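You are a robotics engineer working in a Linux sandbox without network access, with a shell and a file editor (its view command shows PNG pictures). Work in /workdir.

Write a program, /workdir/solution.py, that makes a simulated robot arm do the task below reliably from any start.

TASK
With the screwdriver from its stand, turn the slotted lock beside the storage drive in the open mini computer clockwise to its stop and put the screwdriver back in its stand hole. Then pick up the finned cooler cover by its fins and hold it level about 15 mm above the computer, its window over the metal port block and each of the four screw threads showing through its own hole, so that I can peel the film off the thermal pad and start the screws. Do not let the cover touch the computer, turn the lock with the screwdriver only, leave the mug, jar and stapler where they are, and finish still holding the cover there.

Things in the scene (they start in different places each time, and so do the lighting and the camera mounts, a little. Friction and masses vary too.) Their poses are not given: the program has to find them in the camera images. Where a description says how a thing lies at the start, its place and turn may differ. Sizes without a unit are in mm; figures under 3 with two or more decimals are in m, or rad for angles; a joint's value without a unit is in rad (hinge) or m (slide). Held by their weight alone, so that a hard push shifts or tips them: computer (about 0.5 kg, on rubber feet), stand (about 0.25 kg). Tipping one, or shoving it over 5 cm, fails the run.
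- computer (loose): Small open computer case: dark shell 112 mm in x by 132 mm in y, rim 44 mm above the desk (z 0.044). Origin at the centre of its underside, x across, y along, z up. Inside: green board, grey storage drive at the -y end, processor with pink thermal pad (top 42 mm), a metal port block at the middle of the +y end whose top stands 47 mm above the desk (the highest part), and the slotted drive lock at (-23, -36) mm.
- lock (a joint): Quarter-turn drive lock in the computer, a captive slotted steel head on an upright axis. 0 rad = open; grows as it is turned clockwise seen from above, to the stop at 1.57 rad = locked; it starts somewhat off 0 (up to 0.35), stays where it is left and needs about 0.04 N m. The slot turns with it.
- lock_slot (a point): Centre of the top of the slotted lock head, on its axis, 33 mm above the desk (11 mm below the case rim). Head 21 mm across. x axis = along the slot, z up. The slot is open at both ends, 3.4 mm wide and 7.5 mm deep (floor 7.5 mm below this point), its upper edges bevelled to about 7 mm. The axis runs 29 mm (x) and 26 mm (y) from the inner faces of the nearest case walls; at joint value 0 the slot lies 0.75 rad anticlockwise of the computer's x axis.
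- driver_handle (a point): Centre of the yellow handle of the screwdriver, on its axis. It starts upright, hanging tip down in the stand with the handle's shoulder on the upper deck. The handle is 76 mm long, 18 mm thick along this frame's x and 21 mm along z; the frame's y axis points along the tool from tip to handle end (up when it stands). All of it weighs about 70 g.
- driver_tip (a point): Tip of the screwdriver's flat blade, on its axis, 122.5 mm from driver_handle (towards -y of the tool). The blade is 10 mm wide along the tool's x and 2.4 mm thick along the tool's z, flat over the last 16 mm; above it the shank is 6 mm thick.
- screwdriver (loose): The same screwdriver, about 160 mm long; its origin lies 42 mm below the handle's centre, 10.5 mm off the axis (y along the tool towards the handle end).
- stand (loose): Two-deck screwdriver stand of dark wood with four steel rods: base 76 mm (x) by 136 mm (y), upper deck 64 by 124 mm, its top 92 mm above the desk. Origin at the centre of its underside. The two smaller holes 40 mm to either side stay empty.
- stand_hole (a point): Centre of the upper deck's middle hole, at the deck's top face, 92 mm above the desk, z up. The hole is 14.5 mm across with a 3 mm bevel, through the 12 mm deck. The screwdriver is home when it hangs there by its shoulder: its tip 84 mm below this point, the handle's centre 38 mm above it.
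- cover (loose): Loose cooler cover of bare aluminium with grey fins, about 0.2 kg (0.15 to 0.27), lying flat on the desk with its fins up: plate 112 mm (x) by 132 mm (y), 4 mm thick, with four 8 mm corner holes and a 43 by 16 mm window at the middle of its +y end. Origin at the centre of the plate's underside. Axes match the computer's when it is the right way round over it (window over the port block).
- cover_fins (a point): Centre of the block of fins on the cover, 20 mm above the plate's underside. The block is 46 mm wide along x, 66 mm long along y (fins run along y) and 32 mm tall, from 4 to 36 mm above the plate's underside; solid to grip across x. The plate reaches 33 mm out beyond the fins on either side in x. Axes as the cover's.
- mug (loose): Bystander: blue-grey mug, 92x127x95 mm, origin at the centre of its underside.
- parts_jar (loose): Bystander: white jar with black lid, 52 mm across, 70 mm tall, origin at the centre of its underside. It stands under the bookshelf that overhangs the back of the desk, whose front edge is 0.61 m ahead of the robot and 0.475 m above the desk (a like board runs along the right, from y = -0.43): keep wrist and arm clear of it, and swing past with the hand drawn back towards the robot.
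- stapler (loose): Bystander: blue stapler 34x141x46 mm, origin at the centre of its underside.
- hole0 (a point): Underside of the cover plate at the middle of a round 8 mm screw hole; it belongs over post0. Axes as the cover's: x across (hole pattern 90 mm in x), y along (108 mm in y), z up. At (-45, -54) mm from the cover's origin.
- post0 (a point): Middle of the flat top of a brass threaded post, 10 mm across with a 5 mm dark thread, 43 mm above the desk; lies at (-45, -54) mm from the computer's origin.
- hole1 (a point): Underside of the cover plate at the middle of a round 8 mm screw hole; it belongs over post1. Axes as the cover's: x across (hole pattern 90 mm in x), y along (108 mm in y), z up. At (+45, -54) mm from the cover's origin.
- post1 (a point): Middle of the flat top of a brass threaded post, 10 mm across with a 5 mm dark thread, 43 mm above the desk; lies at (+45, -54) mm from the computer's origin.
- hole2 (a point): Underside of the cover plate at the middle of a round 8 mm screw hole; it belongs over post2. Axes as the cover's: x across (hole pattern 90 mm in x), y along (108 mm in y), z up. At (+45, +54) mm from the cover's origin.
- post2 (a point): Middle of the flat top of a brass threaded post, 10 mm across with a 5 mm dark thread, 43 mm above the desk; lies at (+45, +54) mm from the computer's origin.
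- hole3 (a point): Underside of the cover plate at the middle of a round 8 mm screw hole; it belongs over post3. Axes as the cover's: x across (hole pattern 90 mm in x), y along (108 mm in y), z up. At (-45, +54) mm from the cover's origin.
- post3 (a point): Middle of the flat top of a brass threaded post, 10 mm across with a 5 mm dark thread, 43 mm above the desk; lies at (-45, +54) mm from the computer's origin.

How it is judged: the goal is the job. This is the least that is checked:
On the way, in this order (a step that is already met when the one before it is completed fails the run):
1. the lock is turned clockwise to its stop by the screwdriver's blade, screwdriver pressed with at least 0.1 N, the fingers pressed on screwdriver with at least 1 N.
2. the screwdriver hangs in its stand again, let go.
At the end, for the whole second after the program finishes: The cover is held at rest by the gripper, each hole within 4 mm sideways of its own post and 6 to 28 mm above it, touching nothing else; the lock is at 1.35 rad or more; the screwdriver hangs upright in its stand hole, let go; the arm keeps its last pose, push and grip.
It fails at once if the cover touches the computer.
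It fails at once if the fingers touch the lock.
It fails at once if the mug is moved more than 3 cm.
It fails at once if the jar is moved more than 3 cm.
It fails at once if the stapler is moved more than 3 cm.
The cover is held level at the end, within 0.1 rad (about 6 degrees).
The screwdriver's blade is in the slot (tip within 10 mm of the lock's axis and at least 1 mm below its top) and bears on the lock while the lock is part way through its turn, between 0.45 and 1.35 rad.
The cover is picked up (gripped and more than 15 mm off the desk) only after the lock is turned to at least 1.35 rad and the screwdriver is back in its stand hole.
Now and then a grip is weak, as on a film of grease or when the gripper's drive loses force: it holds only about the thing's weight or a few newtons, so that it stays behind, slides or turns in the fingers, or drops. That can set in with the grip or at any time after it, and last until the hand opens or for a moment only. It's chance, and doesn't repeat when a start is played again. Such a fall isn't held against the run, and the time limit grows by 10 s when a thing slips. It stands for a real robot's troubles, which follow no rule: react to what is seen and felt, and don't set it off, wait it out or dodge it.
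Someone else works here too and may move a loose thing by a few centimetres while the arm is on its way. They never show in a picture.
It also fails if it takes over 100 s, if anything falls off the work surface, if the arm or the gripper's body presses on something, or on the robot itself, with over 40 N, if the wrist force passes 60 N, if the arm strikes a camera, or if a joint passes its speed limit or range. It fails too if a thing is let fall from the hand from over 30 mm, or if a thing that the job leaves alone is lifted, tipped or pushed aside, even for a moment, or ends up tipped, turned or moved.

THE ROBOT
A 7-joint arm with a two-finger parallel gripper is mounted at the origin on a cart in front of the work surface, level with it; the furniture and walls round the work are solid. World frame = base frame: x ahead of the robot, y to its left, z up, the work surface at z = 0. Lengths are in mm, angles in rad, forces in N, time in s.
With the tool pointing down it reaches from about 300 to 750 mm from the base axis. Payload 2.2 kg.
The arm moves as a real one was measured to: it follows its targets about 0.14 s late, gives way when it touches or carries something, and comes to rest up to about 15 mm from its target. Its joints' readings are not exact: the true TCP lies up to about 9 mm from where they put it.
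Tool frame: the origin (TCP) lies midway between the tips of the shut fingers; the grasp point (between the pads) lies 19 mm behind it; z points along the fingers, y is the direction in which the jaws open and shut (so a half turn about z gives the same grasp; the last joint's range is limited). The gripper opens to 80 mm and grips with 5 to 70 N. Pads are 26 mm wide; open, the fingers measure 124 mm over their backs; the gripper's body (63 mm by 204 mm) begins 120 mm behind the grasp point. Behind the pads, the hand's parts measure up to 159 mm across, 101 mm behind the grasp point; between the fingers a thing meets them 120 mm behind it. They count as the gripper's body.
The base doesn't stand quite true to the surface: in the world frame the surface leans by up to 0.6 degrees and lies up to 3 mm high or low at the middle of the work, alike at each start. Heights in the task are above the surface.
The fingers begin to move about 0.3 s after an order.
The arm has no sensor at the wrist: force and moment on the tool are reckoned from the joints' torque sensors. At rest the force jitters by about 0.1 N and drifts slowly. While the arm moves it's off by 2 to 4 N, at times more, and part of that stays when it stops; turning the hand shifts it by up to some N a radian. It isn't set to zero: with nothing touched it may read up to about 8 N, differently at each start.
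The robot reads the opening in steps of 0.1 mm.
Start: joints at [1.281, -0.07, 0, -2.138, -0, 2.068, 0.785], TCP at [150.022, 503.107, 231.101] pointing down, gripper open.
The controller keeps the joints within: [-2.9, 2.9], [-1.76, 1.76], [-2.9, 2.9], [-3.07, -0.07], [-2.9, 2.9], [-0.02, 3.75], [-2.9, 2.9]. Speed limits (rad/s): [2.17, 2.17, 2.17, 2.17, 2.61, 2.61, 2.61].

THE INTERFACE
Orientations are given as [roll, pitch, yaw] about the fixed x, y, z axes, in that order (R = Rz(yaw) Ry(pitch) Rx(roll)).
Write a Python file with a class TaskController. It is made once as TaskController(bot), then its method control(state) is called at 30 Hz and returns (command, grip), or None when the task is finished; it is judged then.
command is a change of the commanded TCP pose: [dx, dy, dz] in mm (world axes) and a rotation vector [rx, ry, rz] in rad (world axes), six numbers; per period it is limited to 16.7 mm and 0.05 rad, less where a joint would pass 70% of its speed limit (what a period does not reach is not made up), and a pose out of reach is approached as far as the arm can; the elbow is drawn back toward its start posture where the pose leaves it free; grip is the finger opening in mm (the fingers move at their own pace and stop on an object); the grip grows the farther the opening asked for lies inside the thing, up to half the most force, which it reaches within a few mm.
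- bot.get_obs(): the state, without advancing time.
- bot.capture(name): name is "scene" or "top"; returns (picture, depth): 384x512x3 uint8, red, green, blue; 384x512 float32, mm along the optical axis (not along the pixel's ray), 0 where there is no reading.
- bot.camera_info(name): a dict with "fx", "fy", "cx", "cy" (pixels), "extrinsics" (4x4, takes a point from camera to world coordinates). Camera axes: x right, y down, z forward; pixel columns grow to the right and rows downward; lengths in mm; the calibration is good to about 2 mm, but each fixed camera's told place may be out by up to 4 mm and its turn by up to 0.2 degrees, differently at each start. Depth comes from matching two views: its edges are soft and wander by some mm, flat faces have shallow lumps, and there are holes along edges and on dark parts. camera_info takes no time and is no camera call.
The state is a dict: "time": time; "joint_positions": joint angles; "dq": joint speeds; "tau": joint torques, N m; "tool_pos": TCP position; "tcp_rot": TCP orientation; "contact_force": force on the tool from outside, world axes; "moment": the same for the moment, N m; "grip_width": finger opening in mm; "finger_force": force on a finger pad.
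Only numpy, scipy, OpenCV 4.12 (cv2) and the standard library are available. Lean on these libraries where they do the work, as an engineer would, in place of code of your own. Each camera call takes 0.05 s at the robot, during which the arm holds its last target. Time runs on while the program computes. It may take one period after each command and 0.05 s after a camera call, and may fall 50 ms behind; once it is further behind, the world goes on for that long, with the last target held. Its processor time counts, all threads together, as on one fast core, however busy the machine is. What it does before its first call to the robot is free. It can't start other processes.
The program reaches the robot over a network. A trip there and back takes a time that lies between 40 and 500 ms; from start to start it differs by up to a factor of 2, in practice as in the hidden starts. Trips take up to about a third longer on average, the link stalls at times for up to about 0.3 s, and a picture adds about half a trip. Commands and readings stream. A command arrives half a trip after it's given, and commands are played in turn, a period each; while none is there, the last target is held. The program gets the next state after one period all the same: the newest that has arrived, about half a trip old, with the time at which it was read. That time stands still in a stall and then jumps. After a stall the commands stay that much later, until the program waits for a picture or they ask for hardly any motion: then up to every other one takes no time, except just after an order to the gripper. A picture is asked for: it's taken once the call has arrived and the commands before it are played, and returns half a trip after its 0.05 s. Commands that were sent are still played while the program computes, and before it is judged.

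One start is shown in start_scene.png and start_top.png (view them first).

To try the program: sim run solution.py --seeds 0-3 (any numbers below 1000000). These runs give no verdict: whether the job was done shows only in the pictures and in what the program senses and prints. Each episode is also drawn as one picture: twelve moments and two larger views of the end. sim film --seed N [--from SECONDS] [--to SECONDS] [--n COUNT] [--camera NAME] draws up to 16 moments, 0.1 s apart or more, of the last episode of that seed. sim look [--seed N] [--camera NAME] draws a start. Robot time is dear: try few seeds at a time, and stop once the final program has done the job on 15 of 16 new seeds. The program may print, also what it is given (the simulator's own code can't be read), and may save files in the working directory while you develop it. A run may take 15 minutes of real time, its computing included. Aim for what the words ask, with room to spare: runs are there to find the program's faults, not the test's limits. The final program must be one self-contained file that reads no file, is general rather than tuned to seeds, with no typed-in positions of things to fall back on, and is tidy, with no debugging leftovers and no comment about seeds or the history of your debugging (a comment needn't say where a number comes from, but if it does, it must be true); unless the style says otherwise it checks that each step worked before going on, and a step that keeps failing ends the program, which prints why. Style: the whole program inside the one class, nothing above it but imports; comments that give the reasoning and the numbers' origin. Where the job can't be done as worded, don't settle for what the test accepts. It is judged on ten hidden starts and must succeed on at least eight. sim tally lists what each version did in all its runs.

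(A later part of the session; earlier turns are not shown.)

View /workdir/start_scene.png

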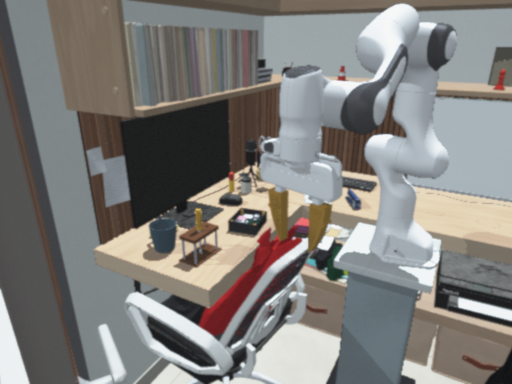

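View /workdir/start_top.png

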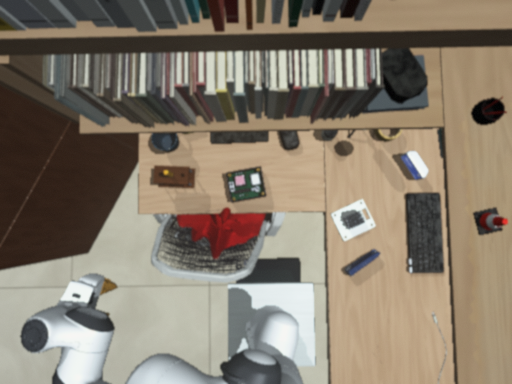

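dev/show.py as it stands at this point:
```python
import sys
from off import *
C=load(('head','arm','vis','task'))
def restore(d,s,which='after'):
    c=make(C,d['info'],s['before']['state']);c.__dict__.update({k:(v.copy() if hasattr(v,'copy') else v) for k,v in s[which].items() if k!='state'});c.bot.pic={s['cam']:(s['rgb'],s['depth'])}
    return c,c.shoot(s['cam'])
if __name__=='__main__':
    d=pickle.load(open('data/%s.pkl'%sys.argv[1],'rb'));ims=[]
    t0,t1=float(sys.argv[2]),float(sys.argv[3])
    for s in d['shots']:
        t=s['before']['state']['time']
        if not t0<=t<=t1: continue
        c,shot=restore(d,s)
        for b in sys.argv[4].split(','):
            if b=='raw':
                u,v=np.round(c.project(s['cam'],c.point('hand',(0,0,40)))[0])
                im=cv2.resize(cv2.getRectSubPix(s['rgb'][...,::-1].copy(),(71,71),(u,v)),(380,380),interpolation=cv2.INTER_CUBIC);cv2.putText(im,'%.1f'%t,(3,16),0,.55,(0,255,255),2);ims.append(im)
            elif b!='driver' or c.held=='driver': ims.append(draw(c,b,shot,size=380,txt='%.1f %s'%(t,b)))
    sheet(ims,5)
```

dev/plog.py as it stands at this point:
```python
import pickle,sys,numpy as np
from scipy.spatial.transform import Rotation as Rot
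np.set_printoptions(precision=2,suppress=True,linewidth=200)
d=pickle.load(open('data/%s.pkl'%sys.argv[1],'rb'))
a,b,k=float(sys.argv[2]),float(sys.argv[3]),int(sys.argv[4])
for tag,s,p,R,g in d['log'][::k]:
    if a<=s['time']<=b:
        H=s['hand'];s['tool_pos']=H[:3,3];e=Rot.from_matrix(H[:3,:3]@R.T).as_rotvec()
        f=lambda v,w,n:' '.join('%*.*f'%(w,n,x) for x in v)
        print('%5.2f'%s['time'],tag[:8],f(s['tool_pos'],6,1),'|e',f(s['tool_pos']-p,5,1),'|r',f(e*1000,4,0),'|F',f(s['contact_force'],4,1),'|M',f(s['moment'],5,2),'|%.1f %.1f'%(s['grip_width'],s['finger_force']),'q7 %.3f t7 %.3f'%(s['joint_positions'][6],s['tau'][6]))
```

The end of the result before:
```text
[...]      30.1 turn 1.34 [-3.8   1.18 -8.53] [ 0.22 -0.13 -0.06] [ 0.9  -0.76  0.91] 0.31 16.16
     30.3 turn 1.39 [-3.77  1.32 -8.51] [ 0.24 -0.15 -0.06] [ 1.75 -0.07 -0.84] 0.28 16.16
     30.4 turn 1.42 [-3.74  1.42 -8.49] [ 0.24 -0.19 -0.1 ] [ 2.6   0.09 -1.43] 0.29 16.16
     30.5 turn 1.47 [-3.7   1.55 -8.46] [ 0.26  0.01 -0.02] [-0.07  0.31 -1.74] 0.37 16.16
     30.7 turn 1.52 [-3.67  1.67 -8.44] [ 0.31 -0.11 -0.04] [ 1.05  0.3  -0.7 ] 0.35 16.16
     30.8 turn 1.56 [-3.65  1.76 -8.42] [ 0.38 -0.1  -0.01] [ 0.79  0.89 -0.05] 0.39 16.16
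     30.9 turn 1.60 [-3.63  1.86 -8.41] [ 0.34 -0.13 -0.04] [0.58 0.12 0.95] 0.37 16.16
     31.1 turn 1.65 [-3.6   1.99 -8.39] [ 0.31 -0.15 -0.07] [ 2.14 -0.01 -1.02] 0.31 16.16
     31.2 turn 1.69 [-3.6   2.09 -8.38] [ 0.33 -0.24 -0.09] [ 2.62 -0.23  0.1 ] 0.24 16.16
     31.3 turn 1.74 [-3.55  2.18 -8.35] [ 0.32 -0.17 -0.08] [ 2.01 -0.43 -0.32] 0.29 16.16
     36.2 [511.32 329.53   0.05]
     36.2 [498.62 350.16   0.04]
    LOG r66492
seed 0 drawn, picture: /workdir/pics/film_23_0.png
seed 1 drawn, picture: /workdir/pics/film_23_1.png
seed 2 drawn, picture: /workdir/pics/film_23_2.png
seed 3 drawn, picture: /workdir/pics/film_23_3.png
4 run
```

```bash
cd /workdir; cat > dev/b1.py <<'E'
from show import *
import sys
ims=[]
for n in sys.argv[1:]:
    d=pickle.load(open('data/%s.pkl'%n,'rb'))
    S=[s for s in d['shots'] if s['cam']=='scene' and s['before']['held']=='driver']
    c,bg=restore(d,[s for s in d['shots'] if s['cam']=='scene'][2]);c,bg0=restore(d,[s for s in d['shots'] if s['cam']=='scene'][0])
    for s in S[:7]:
        c,shot=restore(d,s);T=c.place('driver');view=T[:3,3]-c.place('scene')[:3,3];lat=np.cross(view,[0,0,1]);lat/=np.linalg.norm(lat)
        g=T[:3,3]+np.arange(110,-15,-.3)[:,None,None]*T[:3,2]+np.arange(-20,20,.3)[None,:,None]*lat
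        uv=c.project('scene',g)[0]
        im=np.dstack([c.sample(np.ascontiguousarray(shot['rgb'][...,k]),uv,cv2.INTER_CUBIC) for k in(2,1,0)]).clip(0,255).astype('u1')
        df=c.sample(shot['cold']-bg0['cold'],uv,cv2.INTER_CUBIC)
        im=np.hstack([im,cv2.cvtColor((60+3*df).clip(0,255).astype('u1'),cv2.COLOR_GRAY2BGR)])
        a=(np.arctan2(T[1,1],T[0,1])-np.arctan2(view[1],view[0])+np.pi/2)%np.pi-np.pi/2
        cv2.putText(im,'%.2f'%a,(3,16),0,.55,(0,255,255),2);ims.append(im)
sheet(ims,7)
E
python3 dev/b1.py r31063 r96831 r47895 r66492
```

View /workdir/pics/a.png

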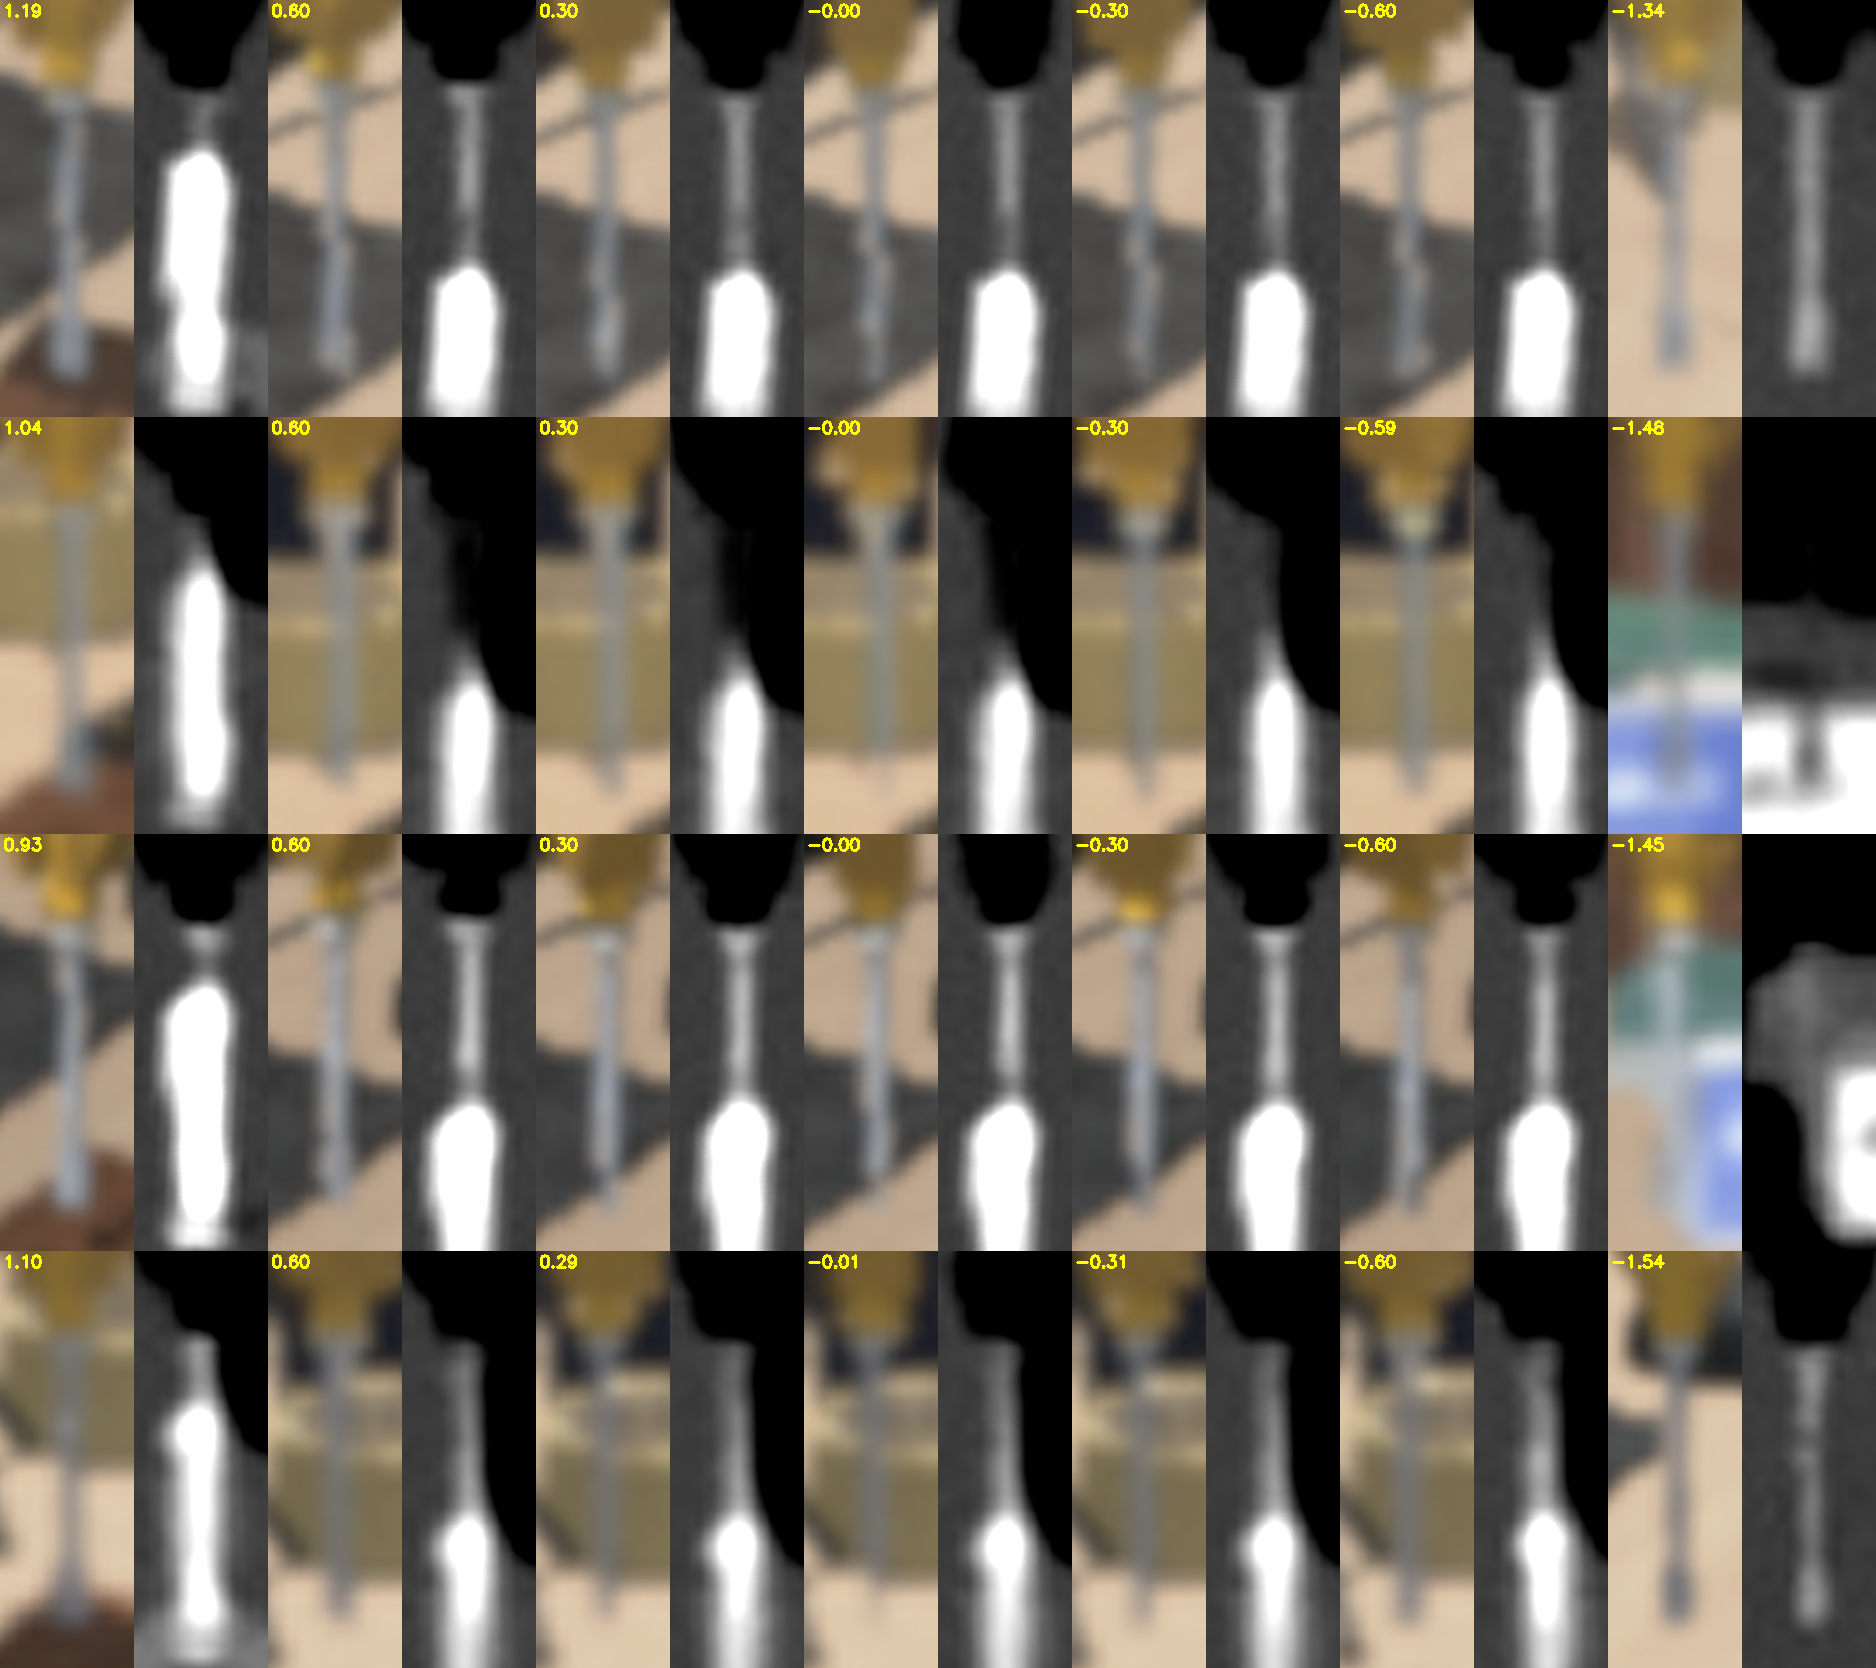

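```bash
cd /workdir; cat > dev/l1.py <<'E'
from show import *
import sys
ims=[]
for n in sys.argv[1:]:
    d=pickle.load(open('data/%s.pkl'%n,'rb'))
    S=[s for s in d['shots'] if s['cam']=='top']
    for s in (S[0],S[-1]) if len(S)<4 else [S[0]]+[s for s in S if s['before']['state']['time']>20][:1]:
        c,top=restore(d,s);T=c.place('computer')
        g=np.stack(np.meshgrid(np.arange(5,-70,-.2),np.arange(15,-60,-.2)),-1)[...,::-1]
        uv=c.project('top',c.apply(T,np.dstack([g,np.full(g.shape[:2],33)])))[0]
        im=np.dstack([c.sample(np.ascontiguousarray(top['rgb'][...,k]),uv,cv2.INTER_CUBIC) for k in(2,1,0)]).clip(0,255).astype('u1')
        cv2.circle(im,(205,190),52,(0,0,255),1);ims.append(im)
    s=[s for s in d['shots'] if s['before']['held']=='driver'][7];c,_=restore(d,s)
    p=c.point('hand',(0,0,98));D=np.eye(3);H=np.c_[D,np.cross(p,D)]@(c.twists('hand')-c.twists('computer'));print(n,np.sqrt(np.diag(H@c.P@H.T)),c.x[15:22]*1000,c.x[12:15]*[1,1000,1000])
sheet(ims,4)
E
python3 dev/l1.py r31063 r96831 r47895 r66492; python3 dev/plog.py r96831 17.5 24 4
```

View /workdir/pics/a.png

```text
r31063 [0.94 1.11 0.73] [ 2.94 -5.54  2.95 -6.63  4.83 -6.33  0.16] [ 0.5   3.65 -4.83]
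r96831 [1.08 1.45 1.06] [ 3.36 -3.65  3.48 -3.29  6.17 -3.51 -1.94] [ 0.35  6.18 -2.29]
r47895 [1.12 1.45 1.01] [ 4.19  0.    3.74 -2.51  1.99 -3.27 -0.79] [ 0.29  7.22 -4.3 ]
r66492 [0.84 0.87 0.86] [ 3.89 -0.67  4.08 -1.98  5.9  -4.58  1.22] [-0.72  5.81 -6.08]
17.52 free  500.9 -263.3  215.0 |e  -4.8  40.3   6.0 |r    2   -5 -337 |F  1.3 -0.5 -0.9 |M -0.06 -0.02 -0.12 |16.3 35.0 q7 -1.262 t7 -0.475
17.71 free  501.7 -289.7  211.6 |e  -4.1  22.2   3.5 |r    2   -5 -189 |F  1.2  2.2 -1.2 |M -0.08 -0.04 -0.06 |16.3 35.0 q7 -1.517 t7 -0.310
17.84 free  501.9 -303.7  209.3 |e  -4.0  14.0   2.0 |r    1   -3 -140 |F  3.4  1.6 -0.7 |M -0.04 -0.10 -0.28 |16.3 35.0 q7 -1.633 t7 -0.528
17.98 free  502.5 -312.6  207.9 |e  -3.4   8.9   1.0 |r    0   -1 -100 |F  1.1  1.9 -1.6 |M -0.11 -0.07 -0.10 |16.3 35.0 q7 -1.714 t7 -0.416
18.11 free  503.3 -318.2  207.3 |e  -2.6   5.4   0.6 |r   -0   -1  -65 |F  3.5  0.9 -0.3 |M  0.01 -0.13 -0.29 |16.3 35.0 q7 -1.771 t7 -0.611
18.23 free  503.9 -321.8  207.1 |e  -2.1   2.5   0.5 |r   -1   -1  -37 |F  2.2  0.7 -0.5 |M -0.01 -0.10 -0.19 |16.3 35.0 q7 -1.809 t7 -0.527
18.37 free  504.1 -324.4  206.9 |e  -1.9   0.0   0.3 |r   -2    0  -16 |F  1.6  2.4 -0.5 |M  0.03 -0.09 -0.16 |16.3 35.0 q7 -1.832 t7 -0.553
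18.51 free  504.4 -325.4  206.7 |e  -1.6  -1.0   0.1 |r   -3    1   -5 |F  0.8  2.5 -1.2 |M -0.01 -0.07 -0.10 |16.3 35.0 q7 -1.843 t7 -0.410
18.64 free  504.7 -325.3  206.7 |e  -1.2  -0.9   0.2 |r   -2    1   -4 |F  1.8  2.4 -1.0 |M  0.01 -0.10 -0.17 |16.3 35.0 q7 -1.843 t7 0.187
18.77 free  505.0 -325.1  206.8 |e  -1.0  -0.7   0.2 |r   -2    1   -4 |F  2.2  2.0 -1.5 |M -0.05 -0.12 -0.22 |16.3 35.0 q7 -1.843 t7 0.077
18.90 free  505.7 -325.7  207.1 |e  -0.3  -1.3   1.2 |r   -3    0   -0 |F  2.3  1.3 -1.2 |M -0.05 -0.11 -0.20 |16.3 35.0 q7 -1.843 t7 -0.569
19.23 free  505.7 -325.8  207.1 |e  -0.5  -1.3  13.4 |r   -3    0    0 |F  2.5  0.4 -1.1 |M -0.06 -0.13 -0.21 |16.3 35.0 q7 -1.844 t7 -0.587
19.39 free  505.7 -325.6  205.8 |e  -0.8  -1.1  31.2 |r   -2    1    1 |F  3.8  0.4 -0.9 |M -0.10 -0.15 -0.32 |16.3 35.0 q7 -1.844 t7 -0.657
19.52 free  507.0 -325.3  196.4 |e   0.0  -0.8  39.5 |r   -1   -3   -1 |F  2.2  1.0 -1.8 |M -0.18 -0.13 -0.20 |16.3 35.0 q7 -1.844 t7 -0.524
19.65 free  507.4 -325.2  178.9 |e   0.2  -0.7  33.6 |r   -0   -3   -2 |F  1.3  2.6  0.9 |M  0.13 -0.06 -0.15 |16.3 35.0 q7 -1.844 t7 -0.487
19.79 free  507.3 -325.0  157.0 |e  -0.0  -0.6  16.4 |r    1   -0   -3 |F  2.8  1.1 -0.7 |M  0.04 -0.11 -0.25 |16.3 35.0 q7 -1.844 t7 -0.622
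19.93 free  507.1 -325.1  142.4 |e  -0.2  -0.7   2.2 |r    1    4   -3 |F  2.0  2.4 -1.8 |M -0.01 -0.11 -0.20 |16.3 35.0 q7 -1.844 t7 -0.045
20.04 free  507.2 -325.5  136.9 |e  -0.1  -1.0  -3.3 |r    1    5   -3 |F  2.1  1.9 -2.0 |M -0.05 -0.12 -0.20 |16.3 35.0 q7 -1.844 t7 0.137
20.19 free  507.6 -325.8  136.4 |e   0.3  -1.3  -3.7 |r    1    4   -3 |F  1.7  2.1 -1.2 |M -0.02 -0.11 -0.17 |16.3 35.0 q7 -1.844 t7 0.152
20.32 free  508.1 -326.0  137.7 |e   0.8  -1.6  -2.5 |r   -0    2   -3 |F  1.9  2.1 -2.9 |M -0.17 -0.13 -0.18 |16.3 35.0 q7 -1.844 t7 0.171
20.46 free  508.8 -326.1  139.5 |e   1.5  -1.7  -0.6 |r   -1   -1   -3 |F  2.9  1.7 -2.6 |M -0.16 -0.16 -0.27 |16.3 35.0 q7 -1.844 t7 0.091
20.59 free  508.5 -325.6  140.6 |e   1.2  -1.2   0.5 |r   -0   -1   -3 |F  3.4  0.9 -0.7 |M -0.02 -0.13 -0.29 |16.3 35.0 q7 -1.844 t7 0.055
20.72 free  508.1 -325.3  141.1 |e   0.8  -0.8   0.9 |r    1    0   -2 |F  2.5 -0.0  0.2 |M  0.06 -0.08 -0.21 |16.3 35.0 q7 -1.844 t7 0.132
20.86 free  508.0 -325.3  141.2 |e   0.7  -0.9   1.0 |r    1   -0   -2 |F  2.3 -0.3 -0.4 |M -0.01 -0.09 -0.18 |16.3 35.0 q7 -1.844 t7 0.203
20.98 free  508.1 -325.5  141.1 |e   0.8  -1.1   1.0 |r    0   -0   -1 |F  2.6  0.1 -0.0 |M  0.01 -0.10 -0.21 |16.3 35.0 q7 -1.843 t7 0.184
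21.12 free  508.1 -325.6  141.0 |e   0.8  -1.1   0.9 |r   -0   -1   -1 |F  2.5 -0.3 -0.3 |M -0.02 -0.11 -0.21 |16.3 35.0 q7 -1.843 t7 0.207
21.26 free  508.0 -325.5  140.7 |e   0.7  -1.1   0.6 |r   -0   -0   -1 |F  3.1  0.3 -0.8 |M -0.04 -0.14 -0.25 |16.3 35.0 q7 -1.842 t7 0.220
21.39 free  507.9 -325.4  140.4 |e   0.6  -1.0   0.3 |r   -0   -0   -1 |F  2.7  0.6 -0.4 |M  0.00 -0.11 -0.23 |16.3 35.0 q7 -1.842 t7 0.170
21.51 free  507.7 -325.3  140.2 |e   0.4  -0.9   0.1 |r   -0   -0   -1 |F  2.5  1.0 -0.3 |M  0.03 -0.10 -0.22 |16.3 35.0 q7 -1.841 t7 0.130
21.66 free  507.6 -325.2  140.1 |e   0.3  -0.8  -0.0 |r    0    0   -1 |F  2.8  0.8 -0.1 |M  0.03 -0.12 -0.24 |16.3 35.0 q7 -1.841 t7 0.215
21.78 free  507.3 -324.9  140.2 |e  -0.0  -0.5   0.2 |r    0    0   -1 |F  3.3  1.2 -0.2 |M  0.04 -0.12 -0.29 |16.3 35.0 q7 -1.840 t7 0.102
22.14 free  507.2 -324.9  140.2 |e  -0.1  -0.5   3.6 |r    0   -0   -1 |F  2.7  1.2 -0.4 |M  0.01 -0.12 -0.23 |16.3 35.0 q7 -1.839 t7 0.142
22.27 free  506.8 -324.6  139.3 |e  -0.5  -0.2   6.1 |r    0    0   -1 |F  3.3  0.7  0.6 |M  0.05 -0.13 -0.29 |16.3 35.0 q7 -1.839 t7 0.116
22.41 free  505.8 -323.9  136.6 |e  -1.4   0.5   4.5 |r    1    1   -1 |F  2.5  2.0 -0.3 |M  0.05 -0.10 -0.24 |16.3 35.0 q7 -1.839 t7 0.106
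22.54 hold  505.8 -323.9  134.6 |e  -1.5   0.5   4.3 |r   -1   -0   -1 |F  1.7  2.7  4.2 |M  0.17  0.22 -0.22 |16.2 35.0 q7 -1.838 t7 0.167
22.68 hold  505.9 -324.1  134.6 |e  -1.4   0.4   7.6 |r   -1   -1   -1 |F  1.1  3.4  4.0 |M  0.26  0.21 -0.19 |16.2 35.0 q7 -1.838 t7 0.217
22.79 hold  505.9 -324.1  134.5 |e  -1.4   0.3   8.4 |r   -1   -1   -1 |F  1.5  3.2  5.2 |M  0.26  0.23 -0.23 |16.2 35.0 q7 -1.838 t7 0.182
22.93 hold  505.9 -324.3  134.5 |e  -1.4   0.1   8.3 |r   -1   -1   -1 |F  1.7  4.0  6.6 |M  0.34  0.32 -0.27 |16.2 35.0 q7 -1.838 t7 0.111
23.07 hold  505.9 -324.4  134.4 |e  -1.3   0.1   8.3 |r   -1   -1   -1 |F  1.2  4.3  6.9 |M  0.38  0.35 -0.23 |16.2 35.0 q7 -1.838 t7 0.108
23.18 hold  506.0 -324.4  134.4 |e  -1.3   0.1   8.3 |r   -1   -1   -1 |F  1.2  4.2  6.8 |M  0.38  0.35 -0.24 |16.2 35.0 q7 -1.838 t7 0.156
23.34 hold  506.0 -324.4  134.4 |e  -1.3   0.1   8.3 |r   -1   -1   -1 |F  1.2  4.2  6.9 |M  0.37  0.35 -0.24 |16.2 35.0 q7 -1.837 t7 0.147
23.67 hold  506.0 -324.4  134.4 |e  -1.3   0.0   8.3 |r   -1   -1   21 |F  1.4  4.3  7.0 |M  0.38  0.35 -0.26 |16.2 35.0 q7 -1.837 t7 0.119
23.80 hold  506.0 -324.4  134.4 |e  -1.3   0.0   8.3 |r   -1   -1   65 |F  1.6  4.0  6.8 |M  0.37  0.32 -0.25 |16.2 35.0 q7 -1.836 t7 0.212
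23.94 hold  506.0 -324.4  134.4 |e  -1.3   0.0   8.3 |r   -1   -1   83 |F  2.2  3.8  4.6 |M  0.22  0.26 -0.28 |16.2 35.0 q7 -1.810 t7 0.112
```

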